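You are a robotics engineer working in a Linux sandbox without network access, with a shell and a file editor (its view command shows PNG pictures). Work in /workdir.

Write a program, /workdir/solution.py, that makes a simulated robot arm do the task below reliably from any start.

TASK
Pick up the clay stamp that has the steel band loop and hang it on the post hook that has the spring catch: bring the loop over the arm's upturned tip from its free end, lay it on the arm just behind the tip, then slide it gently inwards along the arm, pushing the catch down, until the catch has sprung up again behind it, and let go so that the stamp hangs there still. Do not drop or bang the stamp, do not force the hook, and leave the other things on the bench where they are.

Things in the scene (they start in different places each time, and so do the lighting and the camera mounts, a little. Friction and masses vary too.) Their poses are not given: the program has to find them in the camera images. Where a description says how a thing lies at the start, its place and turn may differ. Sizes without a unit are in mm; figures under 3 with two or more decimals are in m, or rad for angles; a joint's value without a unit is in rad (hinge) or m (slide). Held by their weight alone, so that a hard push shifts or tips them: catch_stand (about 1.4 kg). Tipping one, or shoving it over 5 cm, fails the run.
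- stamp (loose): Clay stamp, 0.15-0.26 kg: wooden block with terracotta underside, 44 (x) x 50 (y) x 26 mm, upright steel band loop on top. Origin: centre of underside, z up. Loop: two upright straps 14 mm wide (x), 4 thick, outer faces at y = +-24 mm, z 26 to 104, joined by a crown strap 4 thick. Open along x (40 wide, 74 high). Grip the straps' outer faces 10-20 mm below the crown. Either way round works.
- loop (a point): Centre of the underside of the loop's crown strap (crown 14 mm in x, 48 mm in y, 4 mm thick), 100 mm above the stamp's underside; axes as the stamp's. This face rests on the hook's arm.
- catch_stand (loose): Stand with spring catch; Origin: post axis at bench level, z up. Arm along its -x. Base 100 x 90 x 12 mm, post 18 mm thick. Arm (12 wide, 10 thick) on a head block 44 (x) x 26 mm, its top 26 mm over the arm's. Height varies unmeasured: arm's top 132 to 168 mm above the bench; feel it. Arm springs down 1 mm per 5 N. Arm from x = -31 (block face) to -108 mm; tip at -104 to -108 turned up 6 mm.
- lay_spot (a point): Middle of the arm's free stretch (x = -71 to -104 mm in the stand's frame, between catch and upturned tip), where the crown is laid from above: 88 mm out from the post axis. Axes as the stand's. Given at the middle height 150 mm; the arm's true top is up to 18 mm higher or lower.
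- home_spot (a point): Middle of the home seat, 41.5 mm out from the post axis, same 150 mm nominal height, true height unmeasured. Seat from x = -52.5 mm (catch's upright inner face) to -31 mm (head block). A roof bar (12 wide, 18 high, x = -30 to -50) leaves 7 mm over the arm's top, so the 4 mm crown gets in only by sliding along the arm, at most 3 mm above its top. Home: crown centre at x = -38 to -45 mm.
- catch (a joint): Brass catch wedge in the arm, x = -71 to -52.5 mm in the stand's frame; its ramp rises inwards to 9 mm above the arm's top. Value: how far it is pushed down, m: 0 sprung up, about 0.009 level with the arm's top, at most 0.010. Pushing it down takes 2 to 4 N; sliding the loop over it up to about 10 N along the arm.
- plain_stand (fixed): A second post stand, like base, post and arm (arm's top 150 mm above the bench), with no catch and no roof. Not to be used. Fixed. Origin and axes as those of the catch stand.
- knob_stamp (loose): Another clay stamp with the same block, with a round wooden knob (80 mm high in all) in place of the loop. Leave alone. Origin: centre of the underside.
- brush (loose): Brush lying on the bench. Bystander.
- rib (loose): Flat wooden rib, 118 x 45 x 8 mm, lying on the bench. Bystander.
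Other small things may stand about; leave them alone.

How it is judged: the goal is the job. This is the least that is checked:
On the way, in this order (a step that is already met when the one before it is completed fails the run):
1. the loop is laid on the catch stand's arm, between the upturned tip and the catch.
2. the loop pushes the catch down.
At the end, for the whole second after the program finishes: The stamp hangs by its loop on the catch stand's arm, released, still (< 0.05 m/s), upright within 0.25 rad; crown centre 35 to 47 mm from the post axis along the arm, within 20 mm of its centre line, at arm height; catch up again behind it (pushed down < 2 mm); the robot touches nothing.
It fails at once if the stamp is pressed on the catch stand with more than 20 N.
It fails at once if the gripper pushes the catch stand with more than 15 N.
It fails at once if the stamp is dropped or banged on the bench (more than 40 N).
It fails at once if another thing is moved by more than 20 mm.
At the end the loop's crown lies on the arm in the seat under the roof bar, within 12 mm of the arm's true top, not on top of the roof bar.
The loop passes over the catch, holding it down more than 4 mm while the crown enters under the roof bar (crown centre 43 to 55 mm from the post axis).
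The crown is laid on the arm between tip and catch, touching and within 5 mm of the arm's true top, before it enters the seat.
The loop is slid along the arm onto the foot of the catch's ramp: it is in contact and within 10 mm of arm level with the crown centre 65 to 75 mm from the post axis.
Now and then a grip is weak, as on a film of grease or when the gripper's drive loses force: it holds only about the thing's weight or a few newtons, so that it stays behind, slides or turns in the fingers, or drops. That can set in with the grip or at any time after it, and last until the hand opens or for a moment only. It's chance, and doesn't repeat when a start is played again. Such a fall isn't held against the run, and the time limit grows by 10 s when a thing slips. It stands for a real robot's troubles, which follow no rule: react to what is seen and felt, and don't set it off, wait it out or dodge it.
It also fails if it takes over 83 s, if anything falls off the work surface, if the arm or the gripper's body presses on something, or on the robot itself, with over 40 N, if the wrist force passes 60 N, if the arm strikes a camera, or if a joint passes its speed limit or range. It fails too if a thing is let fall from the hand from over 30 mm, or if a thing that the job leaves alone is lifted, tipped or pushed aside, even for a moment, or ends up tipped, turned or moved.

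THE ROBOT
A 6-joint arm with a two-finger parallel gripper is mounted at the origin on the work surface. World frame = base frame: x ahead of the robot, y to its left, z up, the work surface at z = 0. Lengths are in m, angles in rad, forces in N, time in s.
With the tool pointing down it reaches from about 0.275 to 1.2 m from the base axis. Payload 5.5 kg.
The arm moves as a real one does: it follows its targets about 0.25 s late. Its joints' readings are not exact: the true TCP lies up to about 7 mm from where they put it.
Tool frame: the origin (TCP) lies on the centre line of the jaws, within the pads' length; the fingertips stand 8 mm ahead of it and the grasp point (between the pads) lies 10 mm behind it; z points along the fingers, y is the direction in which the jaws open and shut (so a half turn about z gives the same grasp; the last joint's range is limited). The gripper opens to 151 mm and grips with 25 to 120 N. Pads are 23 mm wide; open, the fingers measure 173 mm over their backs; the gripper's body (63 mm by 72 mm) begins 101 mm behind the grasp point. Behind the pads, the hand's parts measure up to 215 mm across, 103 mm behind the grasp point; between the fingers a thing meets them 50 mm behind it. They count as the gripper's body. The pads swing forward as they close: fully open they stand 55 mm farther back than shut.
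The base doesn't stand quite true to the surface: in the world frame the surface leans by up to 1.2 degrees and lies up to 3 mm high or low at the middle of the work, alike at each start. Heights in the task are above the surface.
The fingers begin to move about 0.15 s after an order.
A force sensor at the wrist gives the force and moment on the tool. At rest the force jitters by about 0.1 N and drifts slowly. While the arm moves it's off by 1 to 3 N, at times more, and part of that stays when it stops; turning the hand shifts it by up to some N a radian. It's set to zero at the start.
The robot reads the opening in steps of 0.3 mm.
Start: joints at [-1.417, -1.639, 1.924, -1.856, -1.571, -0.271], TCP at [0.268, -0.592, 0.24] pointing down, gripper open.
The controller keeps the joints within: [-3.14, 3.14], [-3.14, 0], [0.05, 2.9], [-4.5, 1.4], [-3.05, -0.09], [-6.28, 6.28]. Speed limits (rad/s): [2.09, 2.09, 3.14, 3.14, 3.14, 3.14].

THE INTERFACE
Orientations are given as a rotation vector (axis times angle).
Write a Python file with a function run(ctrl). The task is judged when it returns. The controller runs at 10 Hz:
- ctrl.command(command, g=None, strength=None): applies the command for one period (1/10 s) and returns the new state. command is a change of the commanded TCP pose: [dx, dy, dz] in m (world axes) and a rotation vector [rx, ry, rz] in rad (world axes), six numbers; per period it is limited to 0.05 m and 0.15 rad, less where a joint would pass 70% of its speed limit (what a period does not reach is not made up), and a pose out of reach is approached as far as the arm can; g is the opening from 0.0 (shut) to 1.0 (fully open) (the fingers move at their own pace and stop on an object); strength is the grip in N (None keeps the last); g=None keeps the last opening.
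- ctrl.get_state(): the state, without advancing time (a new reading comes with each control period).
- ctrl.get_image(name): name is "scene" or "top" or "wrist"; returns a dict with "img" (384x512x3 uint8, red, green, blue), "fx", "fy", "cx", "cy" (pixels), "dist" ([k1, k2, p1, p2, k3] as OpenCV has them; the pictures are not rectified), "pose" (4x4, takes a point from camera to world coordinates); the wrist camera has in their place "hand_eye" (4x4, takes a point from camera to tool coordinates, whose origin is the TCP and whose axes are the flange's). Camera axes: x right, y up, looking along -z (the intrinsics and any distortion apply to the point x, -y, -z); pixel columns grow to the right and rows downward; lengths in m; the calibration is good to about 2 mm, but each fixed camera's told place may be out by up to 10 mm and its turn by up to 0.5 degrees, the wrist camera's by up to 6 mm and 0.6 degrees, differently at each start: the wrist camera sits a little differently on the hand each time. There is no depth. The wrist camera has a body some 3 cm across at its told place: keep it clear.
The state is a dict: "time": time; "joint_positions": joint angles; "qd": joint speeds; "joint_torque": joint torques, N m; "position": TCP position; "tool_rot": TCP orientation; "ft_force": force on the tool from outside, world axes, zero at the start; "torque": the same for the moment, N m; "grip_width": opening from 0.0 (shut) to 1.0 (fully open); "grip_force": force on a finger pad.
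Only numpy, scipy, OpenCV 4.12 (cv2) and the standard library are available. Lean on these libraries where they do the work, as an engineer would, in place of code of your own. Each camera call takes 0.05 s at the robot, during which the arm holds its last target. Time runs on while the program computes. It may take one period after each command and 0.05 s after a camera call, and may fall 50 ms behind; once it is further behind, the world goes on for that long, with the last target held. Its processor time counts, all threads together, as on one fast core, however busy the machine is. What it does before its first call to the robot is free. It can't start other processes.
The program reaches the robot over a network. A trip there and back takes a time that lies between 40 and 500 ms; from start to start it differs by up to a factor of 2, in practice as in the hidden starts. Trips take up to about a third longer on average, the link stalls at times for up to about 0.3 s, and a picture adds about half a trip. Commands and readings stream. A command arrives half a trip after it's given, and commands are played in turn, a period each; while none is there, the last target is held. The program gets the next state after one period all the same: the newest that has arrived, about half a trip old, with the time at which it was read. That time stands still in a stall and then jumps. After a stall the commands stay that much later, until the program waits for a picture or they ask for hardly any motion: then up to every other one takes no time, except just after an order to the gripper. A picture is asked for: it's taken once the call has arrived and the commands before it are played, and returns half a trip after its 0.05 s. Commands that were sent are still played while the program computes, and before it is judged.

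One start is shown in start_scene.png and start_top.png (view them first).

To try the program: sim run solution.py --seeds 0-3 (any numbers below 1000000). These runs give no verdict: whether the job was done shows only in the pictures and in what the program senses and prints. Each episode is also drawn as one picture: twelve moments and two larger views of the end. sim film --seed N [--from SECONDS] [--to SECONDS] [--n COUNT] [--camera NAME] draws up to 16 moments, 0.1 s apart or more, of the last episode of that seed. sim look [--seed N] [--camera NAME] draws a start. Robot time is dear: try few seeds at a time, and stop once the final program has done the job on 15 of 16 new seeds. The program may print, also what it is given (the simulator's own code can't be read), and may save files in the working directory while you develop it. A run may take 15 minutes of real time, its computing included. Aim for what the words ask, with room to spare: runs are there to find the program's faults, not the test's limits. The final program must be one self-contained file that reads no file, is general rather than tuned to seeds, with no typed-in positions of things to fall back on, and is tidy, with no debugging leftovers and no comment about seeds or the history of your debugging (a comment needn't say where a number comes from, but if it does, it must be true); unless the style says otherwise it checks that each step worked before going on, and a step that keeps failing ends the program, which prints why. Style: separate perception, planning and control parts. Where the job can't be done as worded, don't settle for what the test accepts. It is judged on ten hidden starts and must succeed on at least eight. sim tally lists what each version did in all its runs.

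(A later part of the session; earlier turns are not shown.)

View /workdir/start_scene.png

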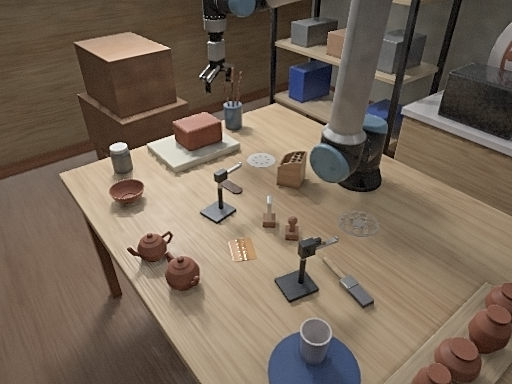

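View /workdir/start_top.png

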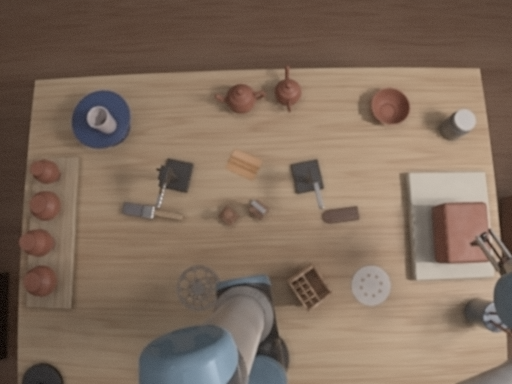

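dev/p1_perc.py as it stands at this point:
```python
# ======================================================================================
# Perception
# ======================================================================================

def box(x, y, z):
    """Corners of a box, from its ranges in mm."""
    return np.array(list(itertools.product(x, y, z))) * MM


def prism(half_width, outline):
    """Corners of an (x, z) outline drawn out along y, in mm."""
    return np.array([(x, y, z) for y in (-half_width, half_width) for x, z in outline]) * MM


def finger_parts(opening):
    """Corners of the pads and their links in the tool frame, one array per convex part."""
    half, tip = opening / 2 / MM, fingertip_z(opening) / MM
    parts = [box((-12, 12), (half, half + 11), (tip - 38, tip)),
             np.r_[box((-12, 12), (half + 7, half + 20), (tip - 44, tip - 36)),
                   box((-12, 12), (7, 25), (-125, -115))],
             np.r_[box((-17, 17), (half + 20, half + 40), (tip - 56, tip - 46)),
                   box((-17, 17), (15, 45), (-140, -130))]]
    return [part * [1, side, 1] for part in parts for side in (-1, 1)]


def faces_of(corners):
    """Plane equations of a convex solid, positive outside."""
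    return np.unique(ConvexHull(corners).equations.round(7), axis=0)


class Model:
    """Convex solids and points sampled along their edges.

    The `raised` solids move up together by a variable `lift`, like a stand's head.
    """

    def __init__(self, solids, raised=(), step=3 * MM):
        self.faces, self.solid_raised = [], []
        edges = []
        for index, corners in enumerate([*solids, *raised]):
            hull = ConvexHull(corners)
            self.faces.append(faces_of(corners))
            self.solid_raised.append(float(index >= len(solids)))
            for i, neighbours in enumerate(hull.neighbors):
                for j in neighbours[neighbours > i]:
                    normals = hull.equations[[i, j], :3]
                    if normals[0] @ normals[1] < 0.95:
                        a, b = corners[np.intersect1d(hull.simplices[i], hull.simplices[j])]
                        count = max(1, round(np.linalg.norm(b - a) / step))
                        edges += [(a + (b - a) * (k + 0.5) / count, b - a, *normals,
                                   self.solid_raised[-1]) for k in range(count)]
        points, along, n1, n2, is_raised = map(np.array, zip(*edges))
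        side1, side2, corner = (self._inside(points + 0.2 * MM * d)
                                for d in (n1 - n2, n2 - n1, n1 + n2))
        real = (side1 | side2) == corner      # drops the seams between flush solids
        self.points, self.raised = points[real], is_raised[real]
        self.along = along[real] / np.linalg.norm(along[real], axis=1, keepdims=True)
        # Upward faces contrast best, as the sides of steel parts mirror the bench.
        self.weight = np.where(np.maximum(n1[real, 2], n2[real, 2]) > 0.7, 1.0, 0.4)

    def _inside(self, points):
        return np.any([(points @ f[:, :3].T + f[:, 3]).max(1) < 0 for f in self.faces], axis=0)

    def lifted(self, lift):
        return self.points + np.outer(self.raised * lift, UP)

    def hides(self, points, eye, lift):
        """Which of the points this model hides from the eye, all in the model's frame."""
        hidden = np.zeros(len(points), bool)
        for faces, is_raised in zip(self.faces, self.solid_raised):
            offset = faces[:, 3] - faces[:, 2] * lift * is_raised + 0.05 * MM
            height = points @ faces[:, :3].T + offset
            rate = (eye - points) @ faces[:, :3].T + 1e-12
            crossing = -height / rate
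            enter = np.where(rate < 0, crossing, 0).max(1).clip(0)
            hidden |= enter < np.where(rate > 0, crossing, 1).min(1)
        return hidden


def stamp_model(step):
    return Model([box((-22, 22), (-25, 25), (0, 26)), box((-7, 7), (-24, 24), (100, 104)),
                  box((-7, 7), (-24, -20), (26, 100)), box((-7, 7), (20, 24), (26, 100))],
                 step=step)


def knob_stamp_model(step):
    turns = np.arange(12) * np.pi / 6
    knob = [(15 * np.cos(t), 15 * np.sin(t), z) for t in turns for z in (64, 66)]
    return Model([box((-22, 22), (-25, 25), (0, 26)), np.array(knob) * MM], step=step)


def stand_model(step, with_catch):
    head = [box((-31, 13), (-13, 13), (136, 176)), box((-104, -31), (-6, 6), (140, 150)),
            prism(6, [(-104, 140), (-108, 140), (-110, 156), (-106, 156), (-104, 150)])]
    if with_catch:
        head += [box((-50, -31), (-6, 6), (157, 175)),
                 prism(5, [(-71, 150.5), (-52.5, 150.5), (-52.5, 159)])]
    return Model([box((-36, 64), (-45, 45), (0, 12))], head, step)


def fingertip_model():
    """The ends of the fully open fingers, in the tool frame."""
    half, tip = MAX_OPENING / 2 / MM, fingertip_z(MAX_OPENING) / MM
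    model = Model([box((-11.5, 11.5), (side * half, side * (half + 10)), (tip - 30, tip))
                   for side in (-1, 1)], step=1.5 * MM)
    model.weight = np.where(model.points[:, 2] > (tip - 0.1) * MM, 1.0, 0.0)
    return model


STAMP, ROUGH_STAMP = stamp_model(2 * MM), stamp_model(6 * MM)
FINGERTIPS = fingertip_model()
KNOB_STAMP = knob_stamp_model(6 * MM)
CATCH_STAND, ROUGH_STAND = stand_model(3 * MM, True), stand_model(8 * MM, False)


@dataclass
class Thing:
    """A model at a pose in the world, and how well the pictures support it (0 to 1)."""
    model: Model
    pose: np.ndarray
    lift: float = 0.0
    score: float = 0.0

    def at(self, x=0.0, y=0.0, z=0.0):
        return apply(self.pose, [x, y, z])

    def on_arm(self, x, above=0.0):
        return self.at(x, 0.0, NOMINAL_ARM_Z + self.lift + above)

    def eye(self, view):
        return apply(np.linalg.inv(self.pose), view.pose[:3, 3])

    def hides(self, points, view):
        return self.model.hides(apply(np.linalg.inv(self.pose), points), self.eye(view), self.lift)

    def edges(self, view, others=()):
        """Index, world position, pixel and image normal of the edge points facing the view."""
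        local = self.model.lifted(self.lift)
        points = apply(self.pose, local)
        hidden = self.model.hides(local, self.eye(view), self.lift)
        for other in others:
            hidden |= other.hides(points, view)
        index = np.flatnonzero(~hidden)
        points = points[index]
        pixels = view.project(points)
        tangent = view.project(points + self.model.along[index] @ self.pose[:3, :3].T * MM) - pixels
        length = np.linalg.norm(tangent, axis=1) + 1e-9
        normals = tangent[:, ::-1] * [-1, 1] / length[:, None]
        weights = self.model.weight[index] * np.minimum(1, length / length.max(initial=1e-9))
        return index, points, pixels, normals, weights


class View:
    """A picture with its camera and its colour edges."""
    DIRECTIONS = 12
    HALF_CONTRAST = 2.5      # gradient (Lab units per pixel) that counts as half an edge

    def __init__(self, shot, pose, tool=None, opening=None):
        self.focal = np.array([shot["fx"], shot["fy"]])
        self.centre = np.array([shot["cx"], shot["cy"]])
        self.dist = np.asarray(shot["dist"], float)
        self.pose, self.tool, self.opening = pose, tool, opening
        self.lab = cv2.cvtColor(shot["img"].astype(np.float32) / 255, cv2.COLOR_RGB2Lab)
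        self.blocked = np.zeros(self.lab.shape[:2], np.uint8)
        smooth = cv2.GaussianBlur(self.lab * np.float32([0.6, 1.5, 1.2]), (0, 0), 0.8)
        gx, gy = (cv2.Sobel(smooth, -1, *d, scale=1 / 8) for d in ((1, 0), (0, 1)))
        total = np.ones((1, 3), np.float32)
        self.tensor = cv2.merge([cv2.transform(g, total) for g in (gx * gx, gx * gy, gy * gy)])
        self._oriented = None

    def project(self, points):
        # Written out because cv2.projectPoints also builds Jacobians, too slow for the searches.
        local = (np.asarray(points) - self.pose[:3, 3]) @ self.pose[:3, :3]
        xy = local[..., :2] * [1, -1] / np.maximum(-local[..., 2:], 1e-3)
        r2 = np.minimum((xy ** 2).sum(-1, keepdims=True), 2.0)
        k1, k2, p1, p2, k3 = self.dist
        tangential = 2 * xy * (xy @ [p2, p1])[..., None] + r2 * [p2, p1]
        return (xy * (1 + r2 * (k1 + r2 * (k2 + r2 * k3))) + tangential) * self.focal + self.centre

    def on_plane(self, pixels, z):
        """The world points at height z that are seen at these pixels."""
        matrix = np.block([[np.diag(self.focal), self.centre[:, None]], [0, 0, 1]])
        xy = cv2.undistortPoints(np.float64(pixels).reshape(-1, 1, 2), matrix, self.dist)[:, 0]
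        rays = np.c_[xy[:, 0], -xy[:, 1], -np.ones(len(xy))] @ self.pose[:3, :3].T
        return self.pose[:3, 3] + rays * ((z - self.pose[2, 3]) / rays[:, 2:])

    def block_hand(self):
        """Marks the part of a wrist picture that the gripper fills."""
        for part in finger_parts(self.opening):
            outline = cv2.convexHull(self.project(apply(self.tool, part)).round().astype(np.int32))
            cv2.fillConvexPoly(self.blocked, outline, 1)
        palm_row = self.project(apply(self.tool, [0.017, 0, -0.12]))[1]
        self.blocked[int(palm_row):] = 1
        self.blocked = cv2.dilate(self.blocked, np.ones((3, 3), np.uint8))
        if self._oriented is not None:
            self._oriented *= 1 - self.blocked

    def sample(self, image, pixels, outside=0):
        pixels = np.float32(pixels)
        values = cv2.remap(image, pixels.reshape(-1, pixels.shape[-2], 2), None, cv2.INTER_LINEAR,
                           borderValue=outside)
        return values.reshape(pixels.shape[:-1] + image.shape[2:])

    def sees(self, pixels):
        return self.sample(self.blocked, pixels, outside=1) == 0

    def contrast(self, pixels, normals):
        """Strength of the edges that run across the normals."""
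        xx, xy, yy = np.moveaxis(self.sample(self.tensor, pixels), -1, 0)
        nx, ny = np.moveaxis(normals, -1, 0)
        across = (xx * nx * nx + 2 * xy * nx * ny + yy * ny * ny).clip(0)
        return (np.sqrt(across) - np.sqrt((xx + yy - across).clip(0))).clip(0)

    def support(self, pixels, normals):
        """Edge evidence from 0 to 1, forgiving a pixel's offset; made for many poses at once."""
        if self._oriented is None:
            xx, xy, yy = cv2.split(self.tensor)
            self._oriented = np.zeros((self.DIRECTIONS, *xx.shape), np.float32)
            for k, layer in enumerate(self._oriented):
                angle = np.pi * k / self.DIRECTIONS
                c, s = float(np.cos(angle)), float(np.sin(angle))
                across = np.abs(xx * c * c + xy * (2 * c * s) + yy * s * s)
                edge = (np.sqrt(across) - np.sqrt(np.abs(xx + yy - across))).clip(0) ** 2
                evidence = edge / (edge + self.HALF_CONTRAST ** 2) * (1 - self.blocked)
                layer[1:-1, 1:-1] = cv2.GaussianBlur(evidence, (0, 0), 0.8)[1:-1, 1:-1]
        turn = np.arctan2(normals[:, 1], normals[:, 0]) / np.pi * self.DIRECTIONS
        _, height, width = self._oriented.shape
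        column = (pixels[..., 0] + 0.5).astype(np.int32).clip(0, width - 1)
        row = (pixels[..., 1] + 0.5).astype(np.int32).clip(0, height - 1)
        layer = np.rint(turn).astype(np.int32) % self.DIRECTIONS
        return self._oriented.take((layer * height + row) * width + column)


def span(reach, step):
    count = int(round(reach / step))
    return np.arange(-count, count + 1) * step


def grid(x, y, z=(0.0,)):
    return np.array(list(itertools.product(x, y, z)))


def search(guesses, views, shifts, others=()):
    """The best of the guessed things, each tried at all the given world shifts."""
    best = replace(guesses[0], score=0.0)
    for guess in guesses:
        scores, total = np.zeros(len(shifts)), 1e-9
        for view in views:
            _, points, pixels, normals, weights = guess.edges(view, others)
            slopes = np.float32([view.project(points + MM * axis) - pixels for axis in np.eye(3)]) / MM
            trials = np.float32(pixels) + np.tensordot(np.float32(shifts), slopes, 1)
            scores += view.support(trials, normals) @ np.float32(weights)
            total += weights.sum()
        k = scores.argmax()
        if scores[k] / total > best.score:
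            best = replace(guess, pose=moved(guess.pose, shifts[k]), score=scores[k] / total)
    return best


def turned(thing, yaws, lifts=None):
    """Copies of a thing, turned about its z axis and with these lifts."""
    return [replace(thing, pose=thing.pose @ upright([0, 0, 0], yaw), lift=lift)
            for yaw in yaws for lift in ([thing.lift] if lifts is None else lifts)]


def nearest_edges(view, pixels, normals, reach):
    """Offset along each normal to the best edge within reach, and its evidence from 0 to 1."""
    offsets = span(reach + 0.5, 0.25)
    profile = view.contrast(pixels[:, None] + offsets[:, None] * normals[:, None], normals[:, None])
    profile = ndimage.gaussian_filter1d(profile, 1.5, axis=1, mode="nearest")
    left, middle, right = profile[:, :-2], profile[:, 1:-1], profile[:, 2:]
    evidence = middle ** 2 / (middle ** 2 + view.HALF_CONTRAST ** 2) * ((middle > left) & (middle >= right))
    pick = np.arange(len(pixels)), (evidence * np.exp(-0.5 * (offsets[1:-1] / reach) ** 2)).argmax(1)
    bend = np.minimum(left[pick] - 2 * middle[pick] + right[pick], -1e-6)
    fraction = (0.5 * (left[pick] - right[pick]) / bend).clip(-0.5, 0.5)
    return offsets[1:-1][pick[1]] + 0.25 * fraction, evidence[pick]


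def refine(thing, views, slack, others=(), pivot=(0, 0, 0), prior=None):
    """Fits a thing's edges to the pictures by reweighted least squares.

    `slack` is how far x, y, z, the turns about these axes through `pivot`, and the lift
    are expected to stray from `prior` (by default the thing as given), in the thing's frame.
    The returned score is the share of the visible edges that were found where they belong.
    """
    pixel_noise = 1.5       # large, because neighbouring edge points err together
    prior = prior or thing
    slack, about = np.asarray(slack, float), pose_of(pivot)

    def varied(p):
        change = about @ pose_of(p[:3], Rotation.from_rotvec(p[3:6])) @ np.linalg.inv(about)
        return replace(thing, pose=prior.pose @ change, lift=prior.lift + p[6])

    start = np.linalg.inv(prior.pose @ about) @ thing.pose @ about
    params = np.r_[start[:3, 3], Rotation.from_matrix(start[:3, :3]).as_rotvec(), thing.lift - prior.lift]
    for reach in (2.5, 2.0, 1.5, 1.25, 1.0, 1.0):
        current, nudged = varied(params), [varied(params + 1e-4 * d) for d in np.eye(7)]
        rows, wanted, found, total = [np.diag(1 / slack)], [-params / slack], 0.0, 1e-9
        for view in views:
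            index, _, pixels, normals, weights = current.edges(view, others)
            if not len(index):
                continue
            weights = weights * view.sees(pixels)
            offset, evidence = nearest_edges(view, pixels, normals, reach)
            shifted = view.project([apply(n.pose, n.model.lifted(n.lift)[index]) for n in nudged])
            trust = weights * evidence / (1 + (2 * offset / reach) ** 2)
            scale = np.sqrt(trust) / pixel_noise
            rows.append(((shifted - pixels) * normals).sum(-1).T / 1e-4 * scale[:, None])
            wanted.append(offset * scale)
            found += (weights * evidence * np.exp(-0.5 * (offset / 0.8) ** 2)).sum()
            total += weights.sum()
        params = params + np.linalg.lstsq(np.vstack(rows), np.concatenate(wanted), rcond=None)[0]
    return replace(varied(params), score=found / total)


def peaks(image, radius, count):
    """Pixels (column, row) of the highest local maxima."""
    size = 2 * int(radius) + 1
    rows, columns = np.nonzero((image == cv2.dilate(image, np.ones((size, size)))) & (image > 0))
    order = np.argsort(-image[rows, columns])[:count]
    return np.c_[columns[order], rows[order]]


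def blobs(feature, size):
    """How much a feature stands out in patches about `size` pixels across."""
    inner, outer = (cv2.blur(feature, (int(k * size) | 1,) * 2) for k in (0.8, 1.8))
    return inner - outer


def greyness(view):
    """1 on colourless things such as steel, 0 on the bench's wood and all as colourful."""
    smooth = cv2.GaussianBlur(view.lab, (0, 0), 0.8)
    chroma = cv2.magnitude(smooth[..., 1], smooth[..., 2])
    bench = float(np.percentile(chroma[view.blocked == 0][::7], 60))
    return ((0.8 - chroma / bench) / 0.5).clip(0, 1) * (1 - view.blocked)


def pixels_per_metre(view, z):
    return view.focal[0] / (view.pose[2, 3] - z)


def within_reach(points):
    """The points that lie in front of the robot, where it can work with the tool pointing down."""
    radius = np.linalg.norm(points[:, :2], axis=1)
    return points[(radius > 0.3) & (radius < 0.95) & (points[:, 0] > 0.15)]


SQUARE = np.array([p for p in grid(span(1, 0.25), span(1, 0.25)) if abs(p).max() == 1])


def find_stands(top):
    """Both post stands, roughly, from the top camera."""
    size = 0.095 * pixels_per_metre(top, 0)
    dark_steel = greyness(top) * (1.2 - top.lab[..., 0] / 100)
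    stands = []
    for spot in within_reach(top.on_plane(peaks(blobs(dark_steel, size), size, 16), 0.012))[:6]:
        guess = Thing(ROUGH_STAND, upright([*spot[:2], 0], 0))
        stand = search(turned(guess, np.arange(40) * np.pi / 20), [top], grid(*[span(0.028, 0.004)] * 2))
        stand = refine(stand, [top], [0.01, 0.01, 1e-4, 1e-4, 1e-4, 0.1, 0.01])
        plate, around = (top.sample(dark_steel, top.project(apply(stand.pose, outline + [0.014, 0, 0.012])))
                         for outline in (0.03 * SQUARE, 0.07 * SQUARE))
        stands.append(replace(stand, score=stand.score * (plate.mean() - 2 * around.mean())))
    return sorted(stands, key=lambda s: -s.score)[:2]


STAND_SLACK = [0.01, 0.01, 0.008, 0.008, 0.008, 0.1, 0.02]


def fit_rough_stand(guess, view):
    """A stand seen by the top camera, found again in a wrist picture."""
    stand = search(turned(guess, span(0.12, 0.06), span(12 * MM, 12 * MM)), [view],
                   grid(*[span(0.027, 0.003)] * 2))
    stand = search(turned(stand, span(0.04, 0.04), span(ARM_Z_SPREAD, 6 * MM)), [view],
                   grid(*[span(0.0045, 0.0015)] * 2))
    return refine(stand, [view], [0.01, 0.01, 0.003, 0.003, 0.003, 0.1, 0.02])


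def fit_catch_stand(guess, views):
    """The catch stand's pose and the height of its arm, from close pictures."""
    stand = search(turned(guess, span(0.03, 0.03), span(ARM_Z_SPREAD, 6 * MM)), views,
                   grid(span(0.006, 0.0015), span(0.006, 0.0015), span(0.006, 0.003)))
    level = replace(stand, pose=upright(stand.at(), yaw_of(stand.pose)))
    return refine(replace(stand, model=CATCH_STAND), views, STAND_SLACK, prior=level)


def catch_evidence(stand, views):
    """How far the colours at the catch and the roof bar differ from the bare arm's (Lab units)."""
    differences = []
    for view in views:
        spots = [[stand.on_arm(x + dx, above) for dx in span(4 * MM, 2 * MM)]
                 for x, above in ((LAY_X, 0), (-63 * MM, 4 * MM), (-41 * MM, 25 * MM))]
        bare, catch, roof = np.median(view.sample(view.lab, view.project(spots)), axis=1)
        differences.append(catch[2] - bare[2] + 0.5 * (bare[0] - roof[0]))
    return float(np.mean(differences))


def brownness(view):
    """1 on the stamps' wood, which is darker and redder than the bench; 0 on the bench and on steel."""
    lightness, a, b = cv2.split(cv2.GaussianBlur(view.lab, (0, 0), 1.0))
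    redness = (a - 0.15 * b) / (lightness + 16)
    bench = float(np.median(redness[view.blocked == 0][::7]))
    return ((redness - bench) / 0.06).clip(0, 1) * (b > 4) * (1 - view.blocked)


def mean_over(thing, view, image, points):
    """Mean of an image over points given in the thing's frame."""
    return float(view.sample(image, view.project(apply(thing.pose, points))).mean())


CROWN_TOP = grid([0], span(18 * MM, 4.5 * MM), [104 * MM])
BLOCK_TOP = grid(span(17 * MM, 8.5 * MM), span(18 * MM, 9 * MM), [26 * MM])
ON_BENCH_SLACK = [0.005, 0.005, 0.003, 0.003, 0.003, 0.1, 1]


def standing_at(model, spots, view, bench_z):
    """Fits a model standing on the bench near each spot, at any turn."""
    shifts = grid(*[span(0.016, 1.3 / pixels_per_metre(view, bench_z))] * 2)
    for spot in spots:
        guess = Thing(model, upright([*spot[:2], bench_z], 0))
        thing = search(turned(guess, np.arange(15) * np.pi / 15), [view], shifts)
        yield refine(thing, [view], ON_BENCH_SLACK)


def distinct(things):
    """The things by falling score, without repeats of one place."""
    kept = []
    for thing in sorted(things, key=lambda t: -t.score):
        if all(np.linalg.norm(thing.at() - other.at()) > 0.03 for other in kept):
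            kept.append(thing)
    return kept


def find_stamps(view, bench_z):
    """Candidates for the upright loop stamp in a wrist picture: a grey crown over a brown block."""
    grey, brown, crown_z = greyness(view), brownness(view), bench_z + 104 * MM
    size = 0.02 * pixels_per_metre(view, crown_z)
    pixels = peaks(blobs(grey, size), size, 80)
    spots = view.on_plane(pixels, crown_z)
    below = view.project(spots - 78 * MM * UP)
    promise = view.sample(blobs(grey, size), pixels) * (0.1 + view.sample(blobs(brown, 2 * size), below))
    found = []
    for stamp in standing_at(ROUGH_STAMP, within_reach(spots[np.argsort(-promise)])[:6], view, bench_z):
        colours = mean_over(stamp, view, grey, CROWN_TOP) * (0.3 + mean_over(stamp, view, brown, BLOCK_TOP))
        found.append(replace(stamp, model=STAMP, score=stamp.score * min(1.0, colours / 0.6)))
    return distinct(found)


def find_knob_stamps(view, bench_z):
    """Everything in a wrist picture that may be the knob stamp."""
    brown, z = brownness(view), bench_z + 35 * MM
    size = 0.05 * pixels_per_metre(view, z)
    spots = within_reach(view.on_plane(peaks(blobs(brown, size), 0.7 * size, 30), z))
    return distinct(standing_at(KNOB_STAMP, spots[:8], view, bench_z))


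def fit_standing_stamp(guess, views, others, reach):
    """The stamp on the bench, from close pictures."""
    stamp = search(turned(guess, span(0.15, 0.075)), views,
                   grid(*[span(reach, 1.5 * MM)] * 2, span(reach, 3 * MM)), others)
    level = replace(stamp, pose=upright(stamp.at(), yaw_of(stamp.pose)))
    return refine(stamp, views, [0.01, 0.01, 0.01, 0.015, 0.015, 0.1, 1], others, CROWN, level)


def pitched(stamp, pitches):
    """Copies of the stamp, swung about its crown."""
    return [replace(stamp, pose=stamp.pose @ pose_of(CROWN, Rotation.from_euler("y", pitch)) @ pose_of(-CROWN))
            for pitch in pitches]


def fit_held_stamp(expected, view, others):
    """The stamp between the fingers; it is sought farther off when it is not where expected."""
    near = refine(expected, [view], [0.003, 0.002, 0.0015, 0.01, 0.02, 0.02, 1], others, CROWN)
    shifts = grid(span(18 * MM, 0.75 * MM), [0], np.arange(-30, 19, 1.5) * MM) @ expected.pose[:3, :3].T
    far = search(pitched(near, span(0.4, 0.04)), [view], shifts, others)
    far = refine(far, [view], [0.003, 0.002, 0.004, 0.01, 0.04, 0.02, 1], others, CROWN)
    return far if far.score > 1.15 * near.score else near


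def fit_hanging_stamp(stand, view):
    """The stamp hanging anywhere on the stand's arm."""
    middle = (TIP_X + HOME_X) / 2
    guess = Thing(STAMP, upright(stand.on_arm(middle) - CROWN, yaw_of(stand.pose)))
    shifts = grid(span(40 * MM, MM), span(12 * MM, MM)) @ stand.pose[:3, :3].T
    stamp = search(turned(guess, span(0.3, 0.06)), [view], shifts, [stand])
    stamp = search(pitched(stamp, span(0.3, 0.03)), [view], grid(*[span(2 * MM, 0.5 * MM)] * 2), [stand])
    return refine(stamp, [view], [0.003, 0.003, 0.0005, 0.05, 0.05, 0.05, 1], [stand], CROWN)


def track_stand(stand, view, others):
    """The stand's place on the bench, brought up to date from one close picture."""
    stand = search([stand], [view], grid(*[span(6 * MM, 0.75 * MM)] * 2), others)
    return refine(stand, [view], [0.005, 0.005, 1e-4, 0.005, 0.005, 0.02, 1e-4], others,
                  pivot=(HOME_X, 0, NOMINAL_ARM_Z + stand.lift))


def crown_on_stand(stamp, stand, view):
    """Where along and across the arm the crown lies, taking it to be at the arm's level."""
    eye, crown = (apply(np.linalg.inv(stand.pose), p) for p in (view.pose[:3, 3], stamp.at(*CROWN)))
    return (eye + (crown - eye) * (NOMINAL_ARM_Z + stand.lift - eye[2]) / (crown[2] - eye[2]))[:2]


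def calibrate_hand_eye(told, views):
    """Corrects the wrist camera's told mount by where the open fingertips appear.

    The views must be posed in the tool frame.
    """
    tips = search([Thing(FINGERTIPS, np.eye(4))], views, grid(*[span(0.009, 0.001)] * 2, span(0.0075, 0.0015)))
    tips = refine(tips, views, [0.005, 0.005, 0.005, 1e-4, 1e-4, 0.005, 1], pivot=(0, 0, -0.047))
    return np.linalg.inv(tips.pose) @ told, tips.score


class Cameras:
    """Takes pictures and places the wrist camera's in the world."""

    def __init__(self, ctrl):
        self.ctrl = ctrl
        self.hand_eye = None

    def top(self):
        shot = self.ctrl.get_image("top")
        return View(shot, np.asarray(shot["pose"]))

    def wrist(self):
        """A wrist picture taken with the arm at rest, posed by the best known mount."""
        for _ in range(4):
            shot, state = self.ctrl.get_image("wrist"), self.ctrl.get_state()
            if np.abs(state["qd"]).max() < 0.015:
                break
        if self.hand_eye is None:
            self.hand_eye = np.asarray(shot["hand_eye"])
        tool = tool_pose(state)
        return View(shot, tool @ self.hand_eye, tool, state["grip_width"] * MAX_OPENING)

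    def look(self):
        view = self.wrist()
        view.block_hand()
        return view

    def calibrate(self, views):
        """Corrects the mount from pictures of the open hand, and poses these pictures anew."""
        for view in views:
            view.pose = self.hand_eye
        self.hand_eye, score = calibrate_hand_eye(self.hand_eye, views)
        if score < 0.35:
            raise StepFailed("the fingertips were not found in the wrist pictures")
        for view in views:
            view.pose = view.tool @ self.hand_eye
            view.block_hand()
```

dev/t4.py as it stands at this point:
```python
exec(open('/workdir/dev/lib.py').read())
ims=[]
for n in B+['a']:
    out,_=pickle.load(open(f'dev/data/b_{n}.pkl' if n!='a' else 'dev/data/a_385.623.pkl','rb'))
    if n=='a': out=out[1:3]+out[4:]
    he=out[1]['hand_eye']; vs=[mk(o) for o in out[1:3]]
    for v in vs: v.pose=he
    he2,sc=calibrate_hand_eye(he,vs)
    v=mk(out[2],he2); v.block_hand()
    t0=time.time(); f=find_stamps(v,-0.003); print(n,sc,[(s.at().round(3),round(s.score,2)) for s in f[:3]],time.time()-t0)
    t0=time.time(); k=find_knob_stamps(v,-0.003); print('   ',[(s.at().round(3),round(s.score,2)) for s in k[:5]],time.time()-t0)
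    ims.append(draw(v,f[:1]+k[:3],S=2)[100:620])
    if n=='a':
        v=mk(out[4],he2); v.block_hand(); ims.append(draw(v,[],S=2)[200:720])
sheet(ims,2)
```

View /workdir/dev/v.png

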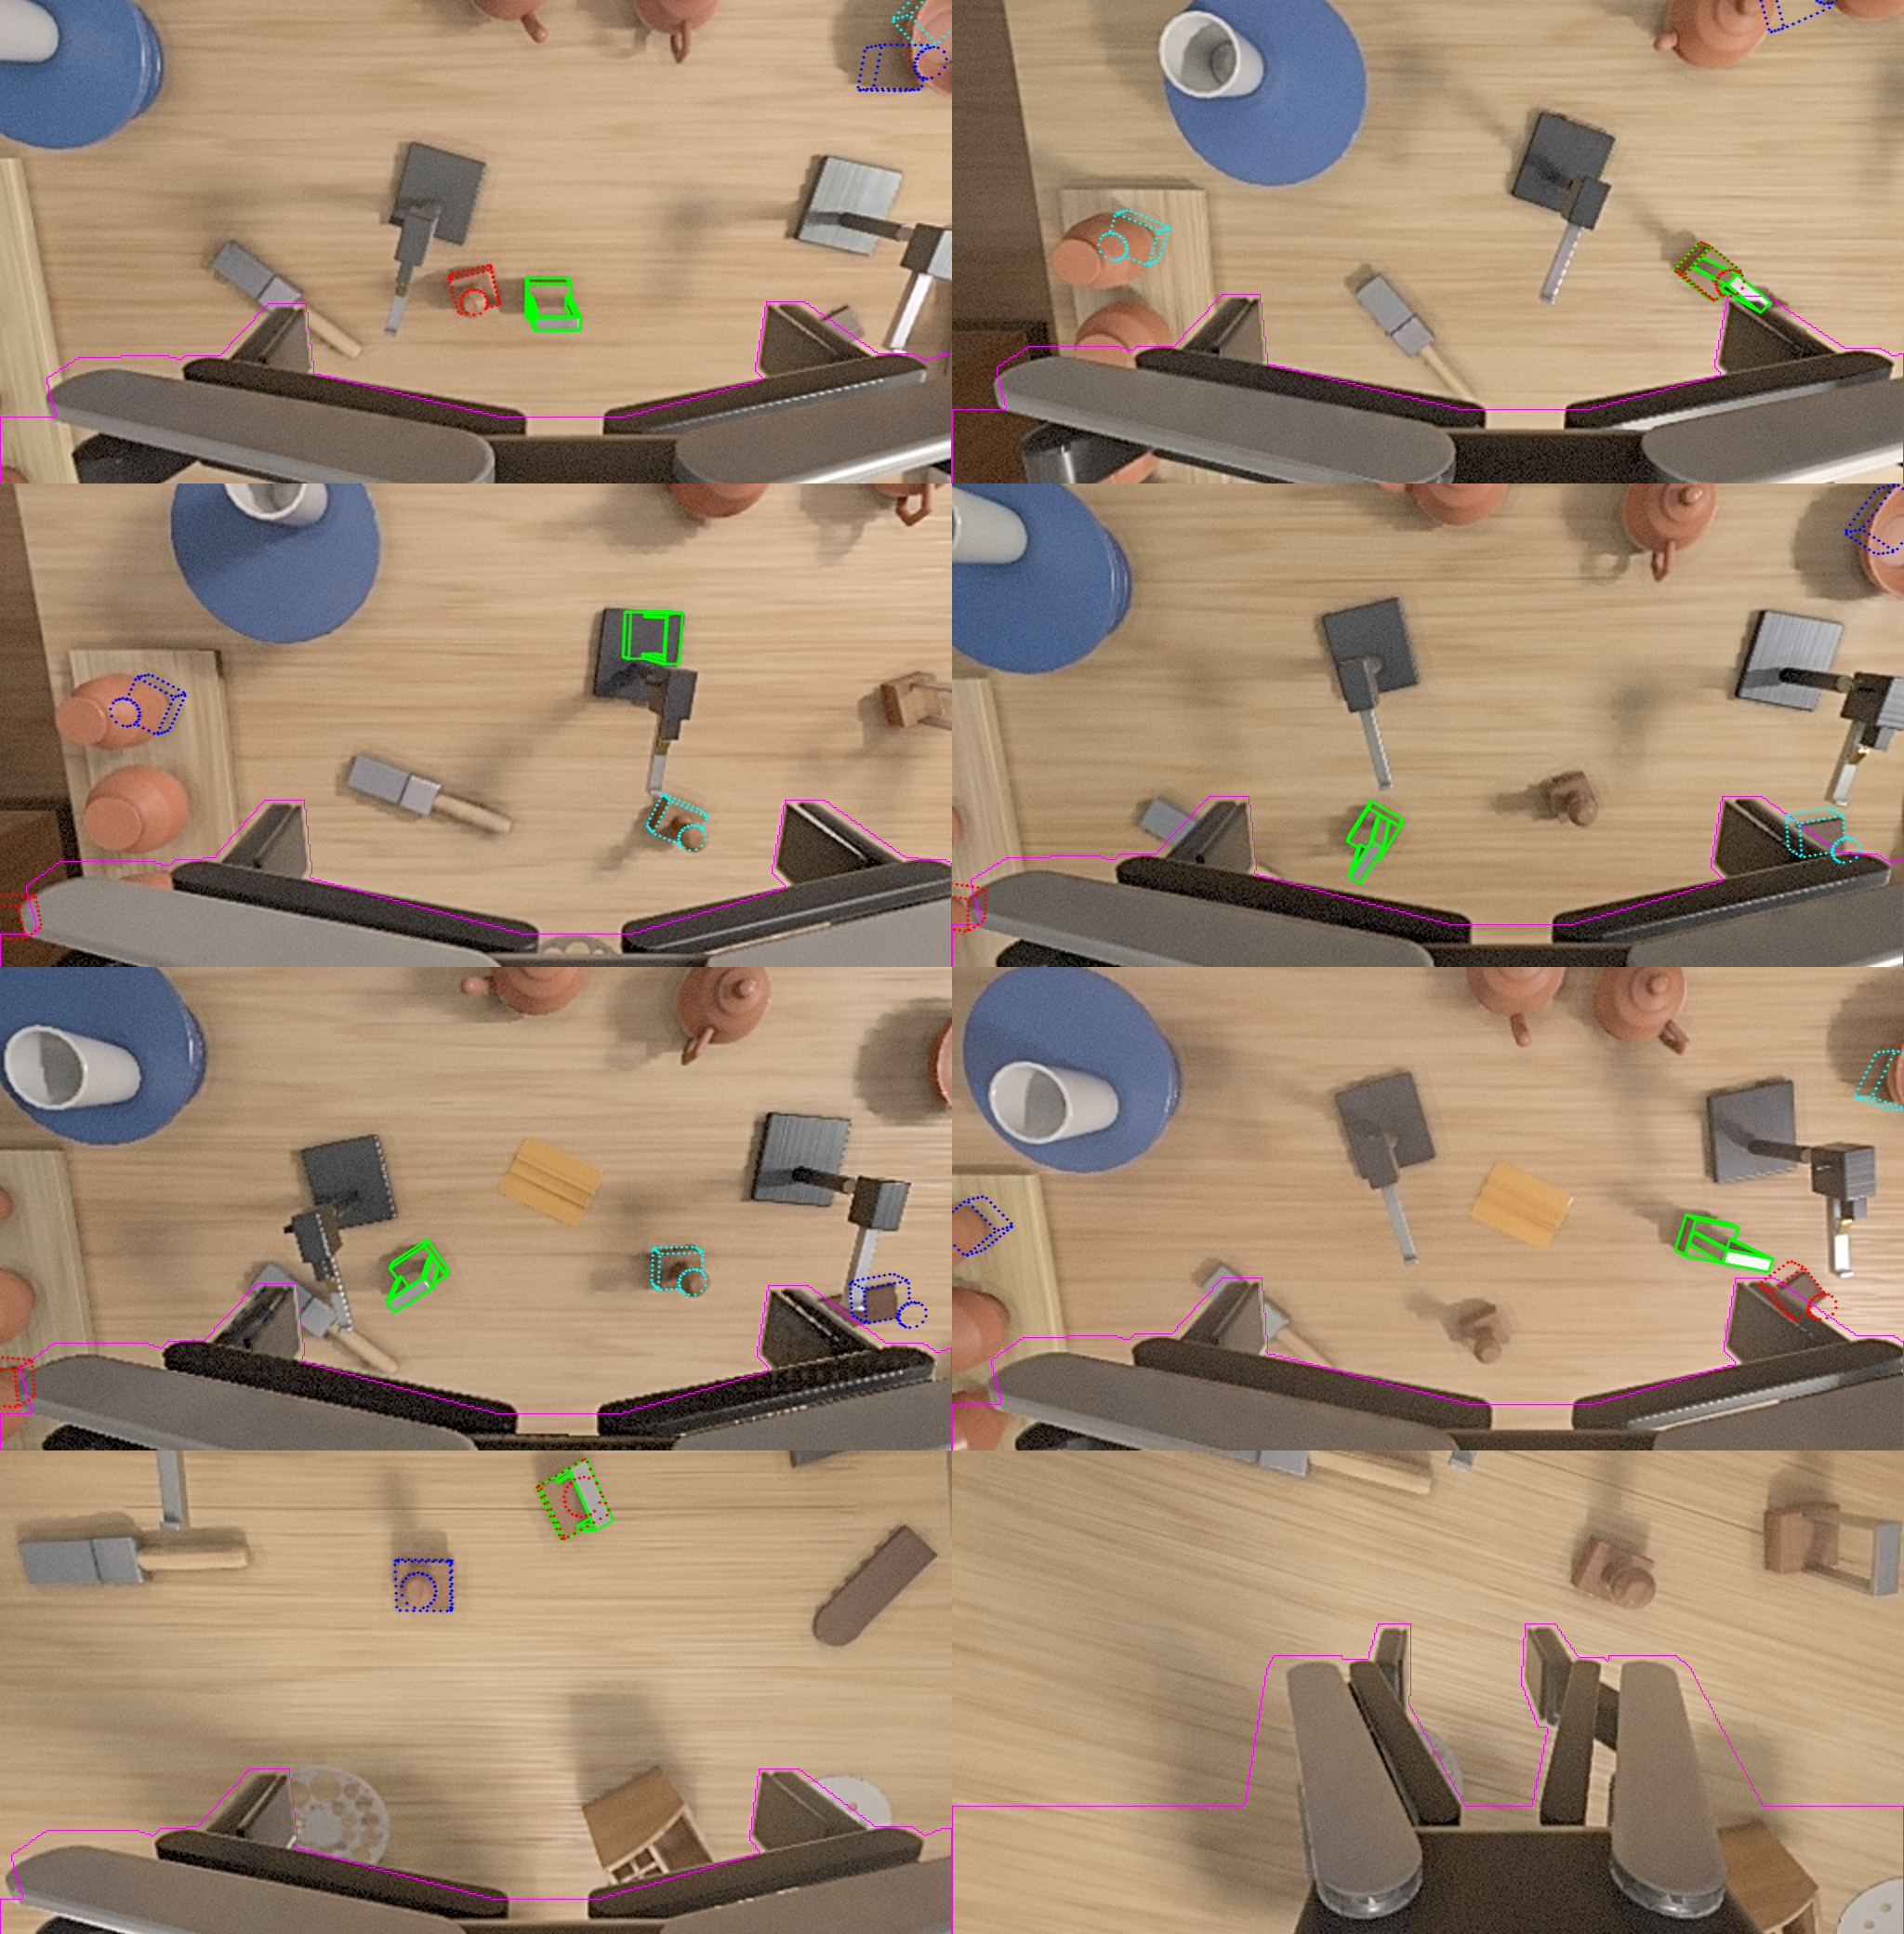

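```bash
cd /workdir; python3 - <<'E'
s=open('dev/p1_perc.py').read()
a=s.index('def find_knob_stamps'); b=s.index('def fit_standing_stamp')
s=s[:a]+'''def find_knob_stamps(view, bench_z):
    """Candidates for the knob stamp, scored by how well its outline holds a brown patch."""
    brown, z = brownness(view), bench_z + 35 * MM
    size = 0.05 * pixels_per_metre(view, z)
    spots = within_reach(view.on_plane(peaks(blobs(brown, size), 0.7 * size, 30), z))
    found = []
    for knob in standing_at(KNOB_STAMP, spots[:10], view, bench_z):
        inside = np.zeros_like(view.blocked)
        cv2.fillConvexPoly(inside, cv2.convexHull(knob.edges(view)[2].round().astype(np.int32)), 1)
        near, far = (cv2.dilate(inside, np.ones((k, k), np.uint8)) for k in (5, 15))
        patch, around = cv2.mean(brown, inside)[0], cv2.mean(brown, far - near)[0]
        k=replace(knob, score=(patch - 2 * around) / (patch + 0.2)); k.dbg=(knob.score,patch,around,*cv2.mean(view.lab,inside)[:3])
        found.append(k)
    return distinct(found)


'''+s[b:]
s=s.replace('''            weights = weights * view.sees(pixels)
''','''            facing, weights = weights.sum(), weights * view.sees(pixels)
''').replace("            total += weights.sum()\n        params","            total += max(weights.sum(), 0.6 * facing)\n        params")
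open('dev/p1_perc.py','w').write(s)
s=open('dev/t4.py').read()
s=s.replace("print('   ',[(s.at().round(3),round(s.score,2)) for s in k[:5]],time.time()-t0)","[print('   ',s.at().round(3),round(s.score,2),np.round(s.dbg,2)) for s in k[:4]]")
open('dev/t4.py','w').write(s)
E
OMP_NUM_THREADS=1 python3 dev/t4.py
```

```text
0.3054 0.6822847893386969 [(array([ 0.484, -0.004, -0.003]), np.float64(0.41)), (array([ 0.476, -0.363, -0.003]), np.float64(0.18)), (array([ 0.616, -0.323, -0.003]), np.float64(0.15))] 0.25557565689086914
    [ 0.496  0.084 -0.003] 0.34 [ 0.24  0.96  0.28 43.25 11.61 20.8 ]
    [ 0.479 -0.004 -0.003] 0.23 [ 0.16  0.76  0.27 47.33  9.63 16.82]
    [ 0.798 -0.403 -0.003] -0.06 [ 0.16  0.95  0.51 47.84 18.26 20.24]
    [ 0.792 -0.134 -0.003] -0.08 [ 0.11  0.93  0.51 43.27 17.82 21.86]
0.3154 0.7654417027442367 [(array([ 0.56 ,  0.011, -0.003]), np.float64(0.44)), (array([ 0.572,  0.211, -0.003]), np.float64(0.11)), (array([ 0.523,  0.352, -0.003]), np.float64(0.09))] 0.25917553901672363
    [ 0.56   0.01  -0.003] 0.62 [ 0.27  0.81  0.09 46.55  8.61 17.17]
    [ 0.498  0.671 -0.003] 0.26 [ 0.08  0.8   0.27 50.37 17.61 25.8 ]
    [ 0.599  0.679 -0.004] -0.06 [ 0.16  0.84  0.45 50.7  18.07 26.27]
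    [ 0.823  0.074 -0.003] -0.12 [ 0.12  0.9   0.52 41.05 17.12 24.04]
0.3409 0.7445135387250851 [(array([ 0.669,  0.121, -0.003]), np.float64(0.15)), (array([ 0.468,  0.733, -0.003]), np.float64(0.12)), (array([ 0.689,  0.166, -0.003]), np.float64(0.1))] 0.22794747352600098
    [ 0.448  0.071 -0.003] 0.78 [ 0.26  0.96  0.03 39.47 12.75 22.81]
    [ 0.599 -0.163 -0.003] 0.26 [ 0.19  0.83  0.28 44.75 11.78 22.44]
    [ 0.326  0.891 -0.003] 0.25 [ 0.13  0.5   0.16 26.8   7.3  12.28]
    [ 0.591  0.681 -0.003] -0.01 [ 0.21  0.84  0.43 52.4  20.75 25.79]
0.2991 0.6822382133695449 [(array([ 0.464,  0.161, -0.003]), np.float64(0.32)), (array([ 0.4  , -0.065, -0.003]), np.float64(0.15)), (array([ 0.568,  0.141, -0.003]), np.float64(0.15))] 0.25316548347473145
    [ 0.481  0.662 -0.003] 0.67 [ 0.06  0.47  0.01 50.84  9.41 20.91]
    [ 0.367  0.68  -0.003] 0.62 [ 0.13  0.33  0.   42.74  9.81 17.03]
    [ 0.46  -0.372 -0.003] 0.47 [ 0.31  0.3   0.03 37.19  6.05 13.69]
    [ 0.467  0.159 -0.003] 0.37 [ 0.14  0.65  0.17 40.72  7.4  17.34]
0.3374 0.6350633753141968 [(array([ 0.514,  0.194, -0.003]), np.float64(0.36)), (array([ 0.606, -0.279, -0.003]), np.float64(0.16)), (array([ 0.597,  0.231, -0.003]), np.float64(0.11))] 0.2532052993774414
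    [ 0.366  0.706 -0.003] 0.73 [ 0.14  0.56  0.   38.09 11.4  16.88]
    [ 0.6    0.668 -0.003] 0.59 [ 0.1   0.29  0.   43.93  7.25 18.92]
    [ 0.514 -0.113 -0.003] 0.54 [ 0.22  0.94  0.16 33.89 10.05 18.56]
    [ 0.477 -0.357 -0.003] 0.5 [ 0.22  0.41  0.05 50.7   7.8  16.03]
0.3186 0.7040370640432352 [(array([ 0.581, -0.18 , -0.003]), np.float64(0.4)), (array([ 0.688, -0.262, -0.003]), np.float64(0.11)), (array([ 0.586, -0.273, -0.003]), np.float64(0.08))] 0.25342440605163574
    [ 0.464  0.08  -0.003] 0.72 [ 0.19  0.83  0.05 43.79 11.19 22.03]
    [ 0.598  0.671 -0.003] 0.64 [ 0.2   0.59  0.04 47.89 13.74 25.09]
    [ 0.595 -0.156 -0.003] 0.5 [ 0.19  0.41  0.05 43.32  8.71 18.27]
    [ 0.517 -0.289 -0.003] 0.47 [ 0.29  0.18  0.   46.95  6.88 14.16]
a 0.6576013980829168 [(array([ 0.548, -0.068, -0.003]), np.float64(0.42)), (array([ 0.605,  0.146, -0.003]), np.float64(0.18)), (array([ 0.571,  0.241, -0.003]), np.float64(0.18))] 0.2337965965270996
    [ 0.475  0.067 -0.003] 0.69 [ 0.15  0.96  0.08 47.56 12.02 22.13]
    [ 0.445 -0.32  -0.003] 0.27 [ 0.09  0.56  0.18 45.53  7.14 17.5 ]
    [ 0.493 -0.358 -0.003] 0.25 [ 0.15  0.65  0.22 41.55  7.09 16.33]
    [ 0.549 -0.068 -0.003] 0.24 [ 0.21  0.6   0.21 51.51  7.84 14.85]
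```

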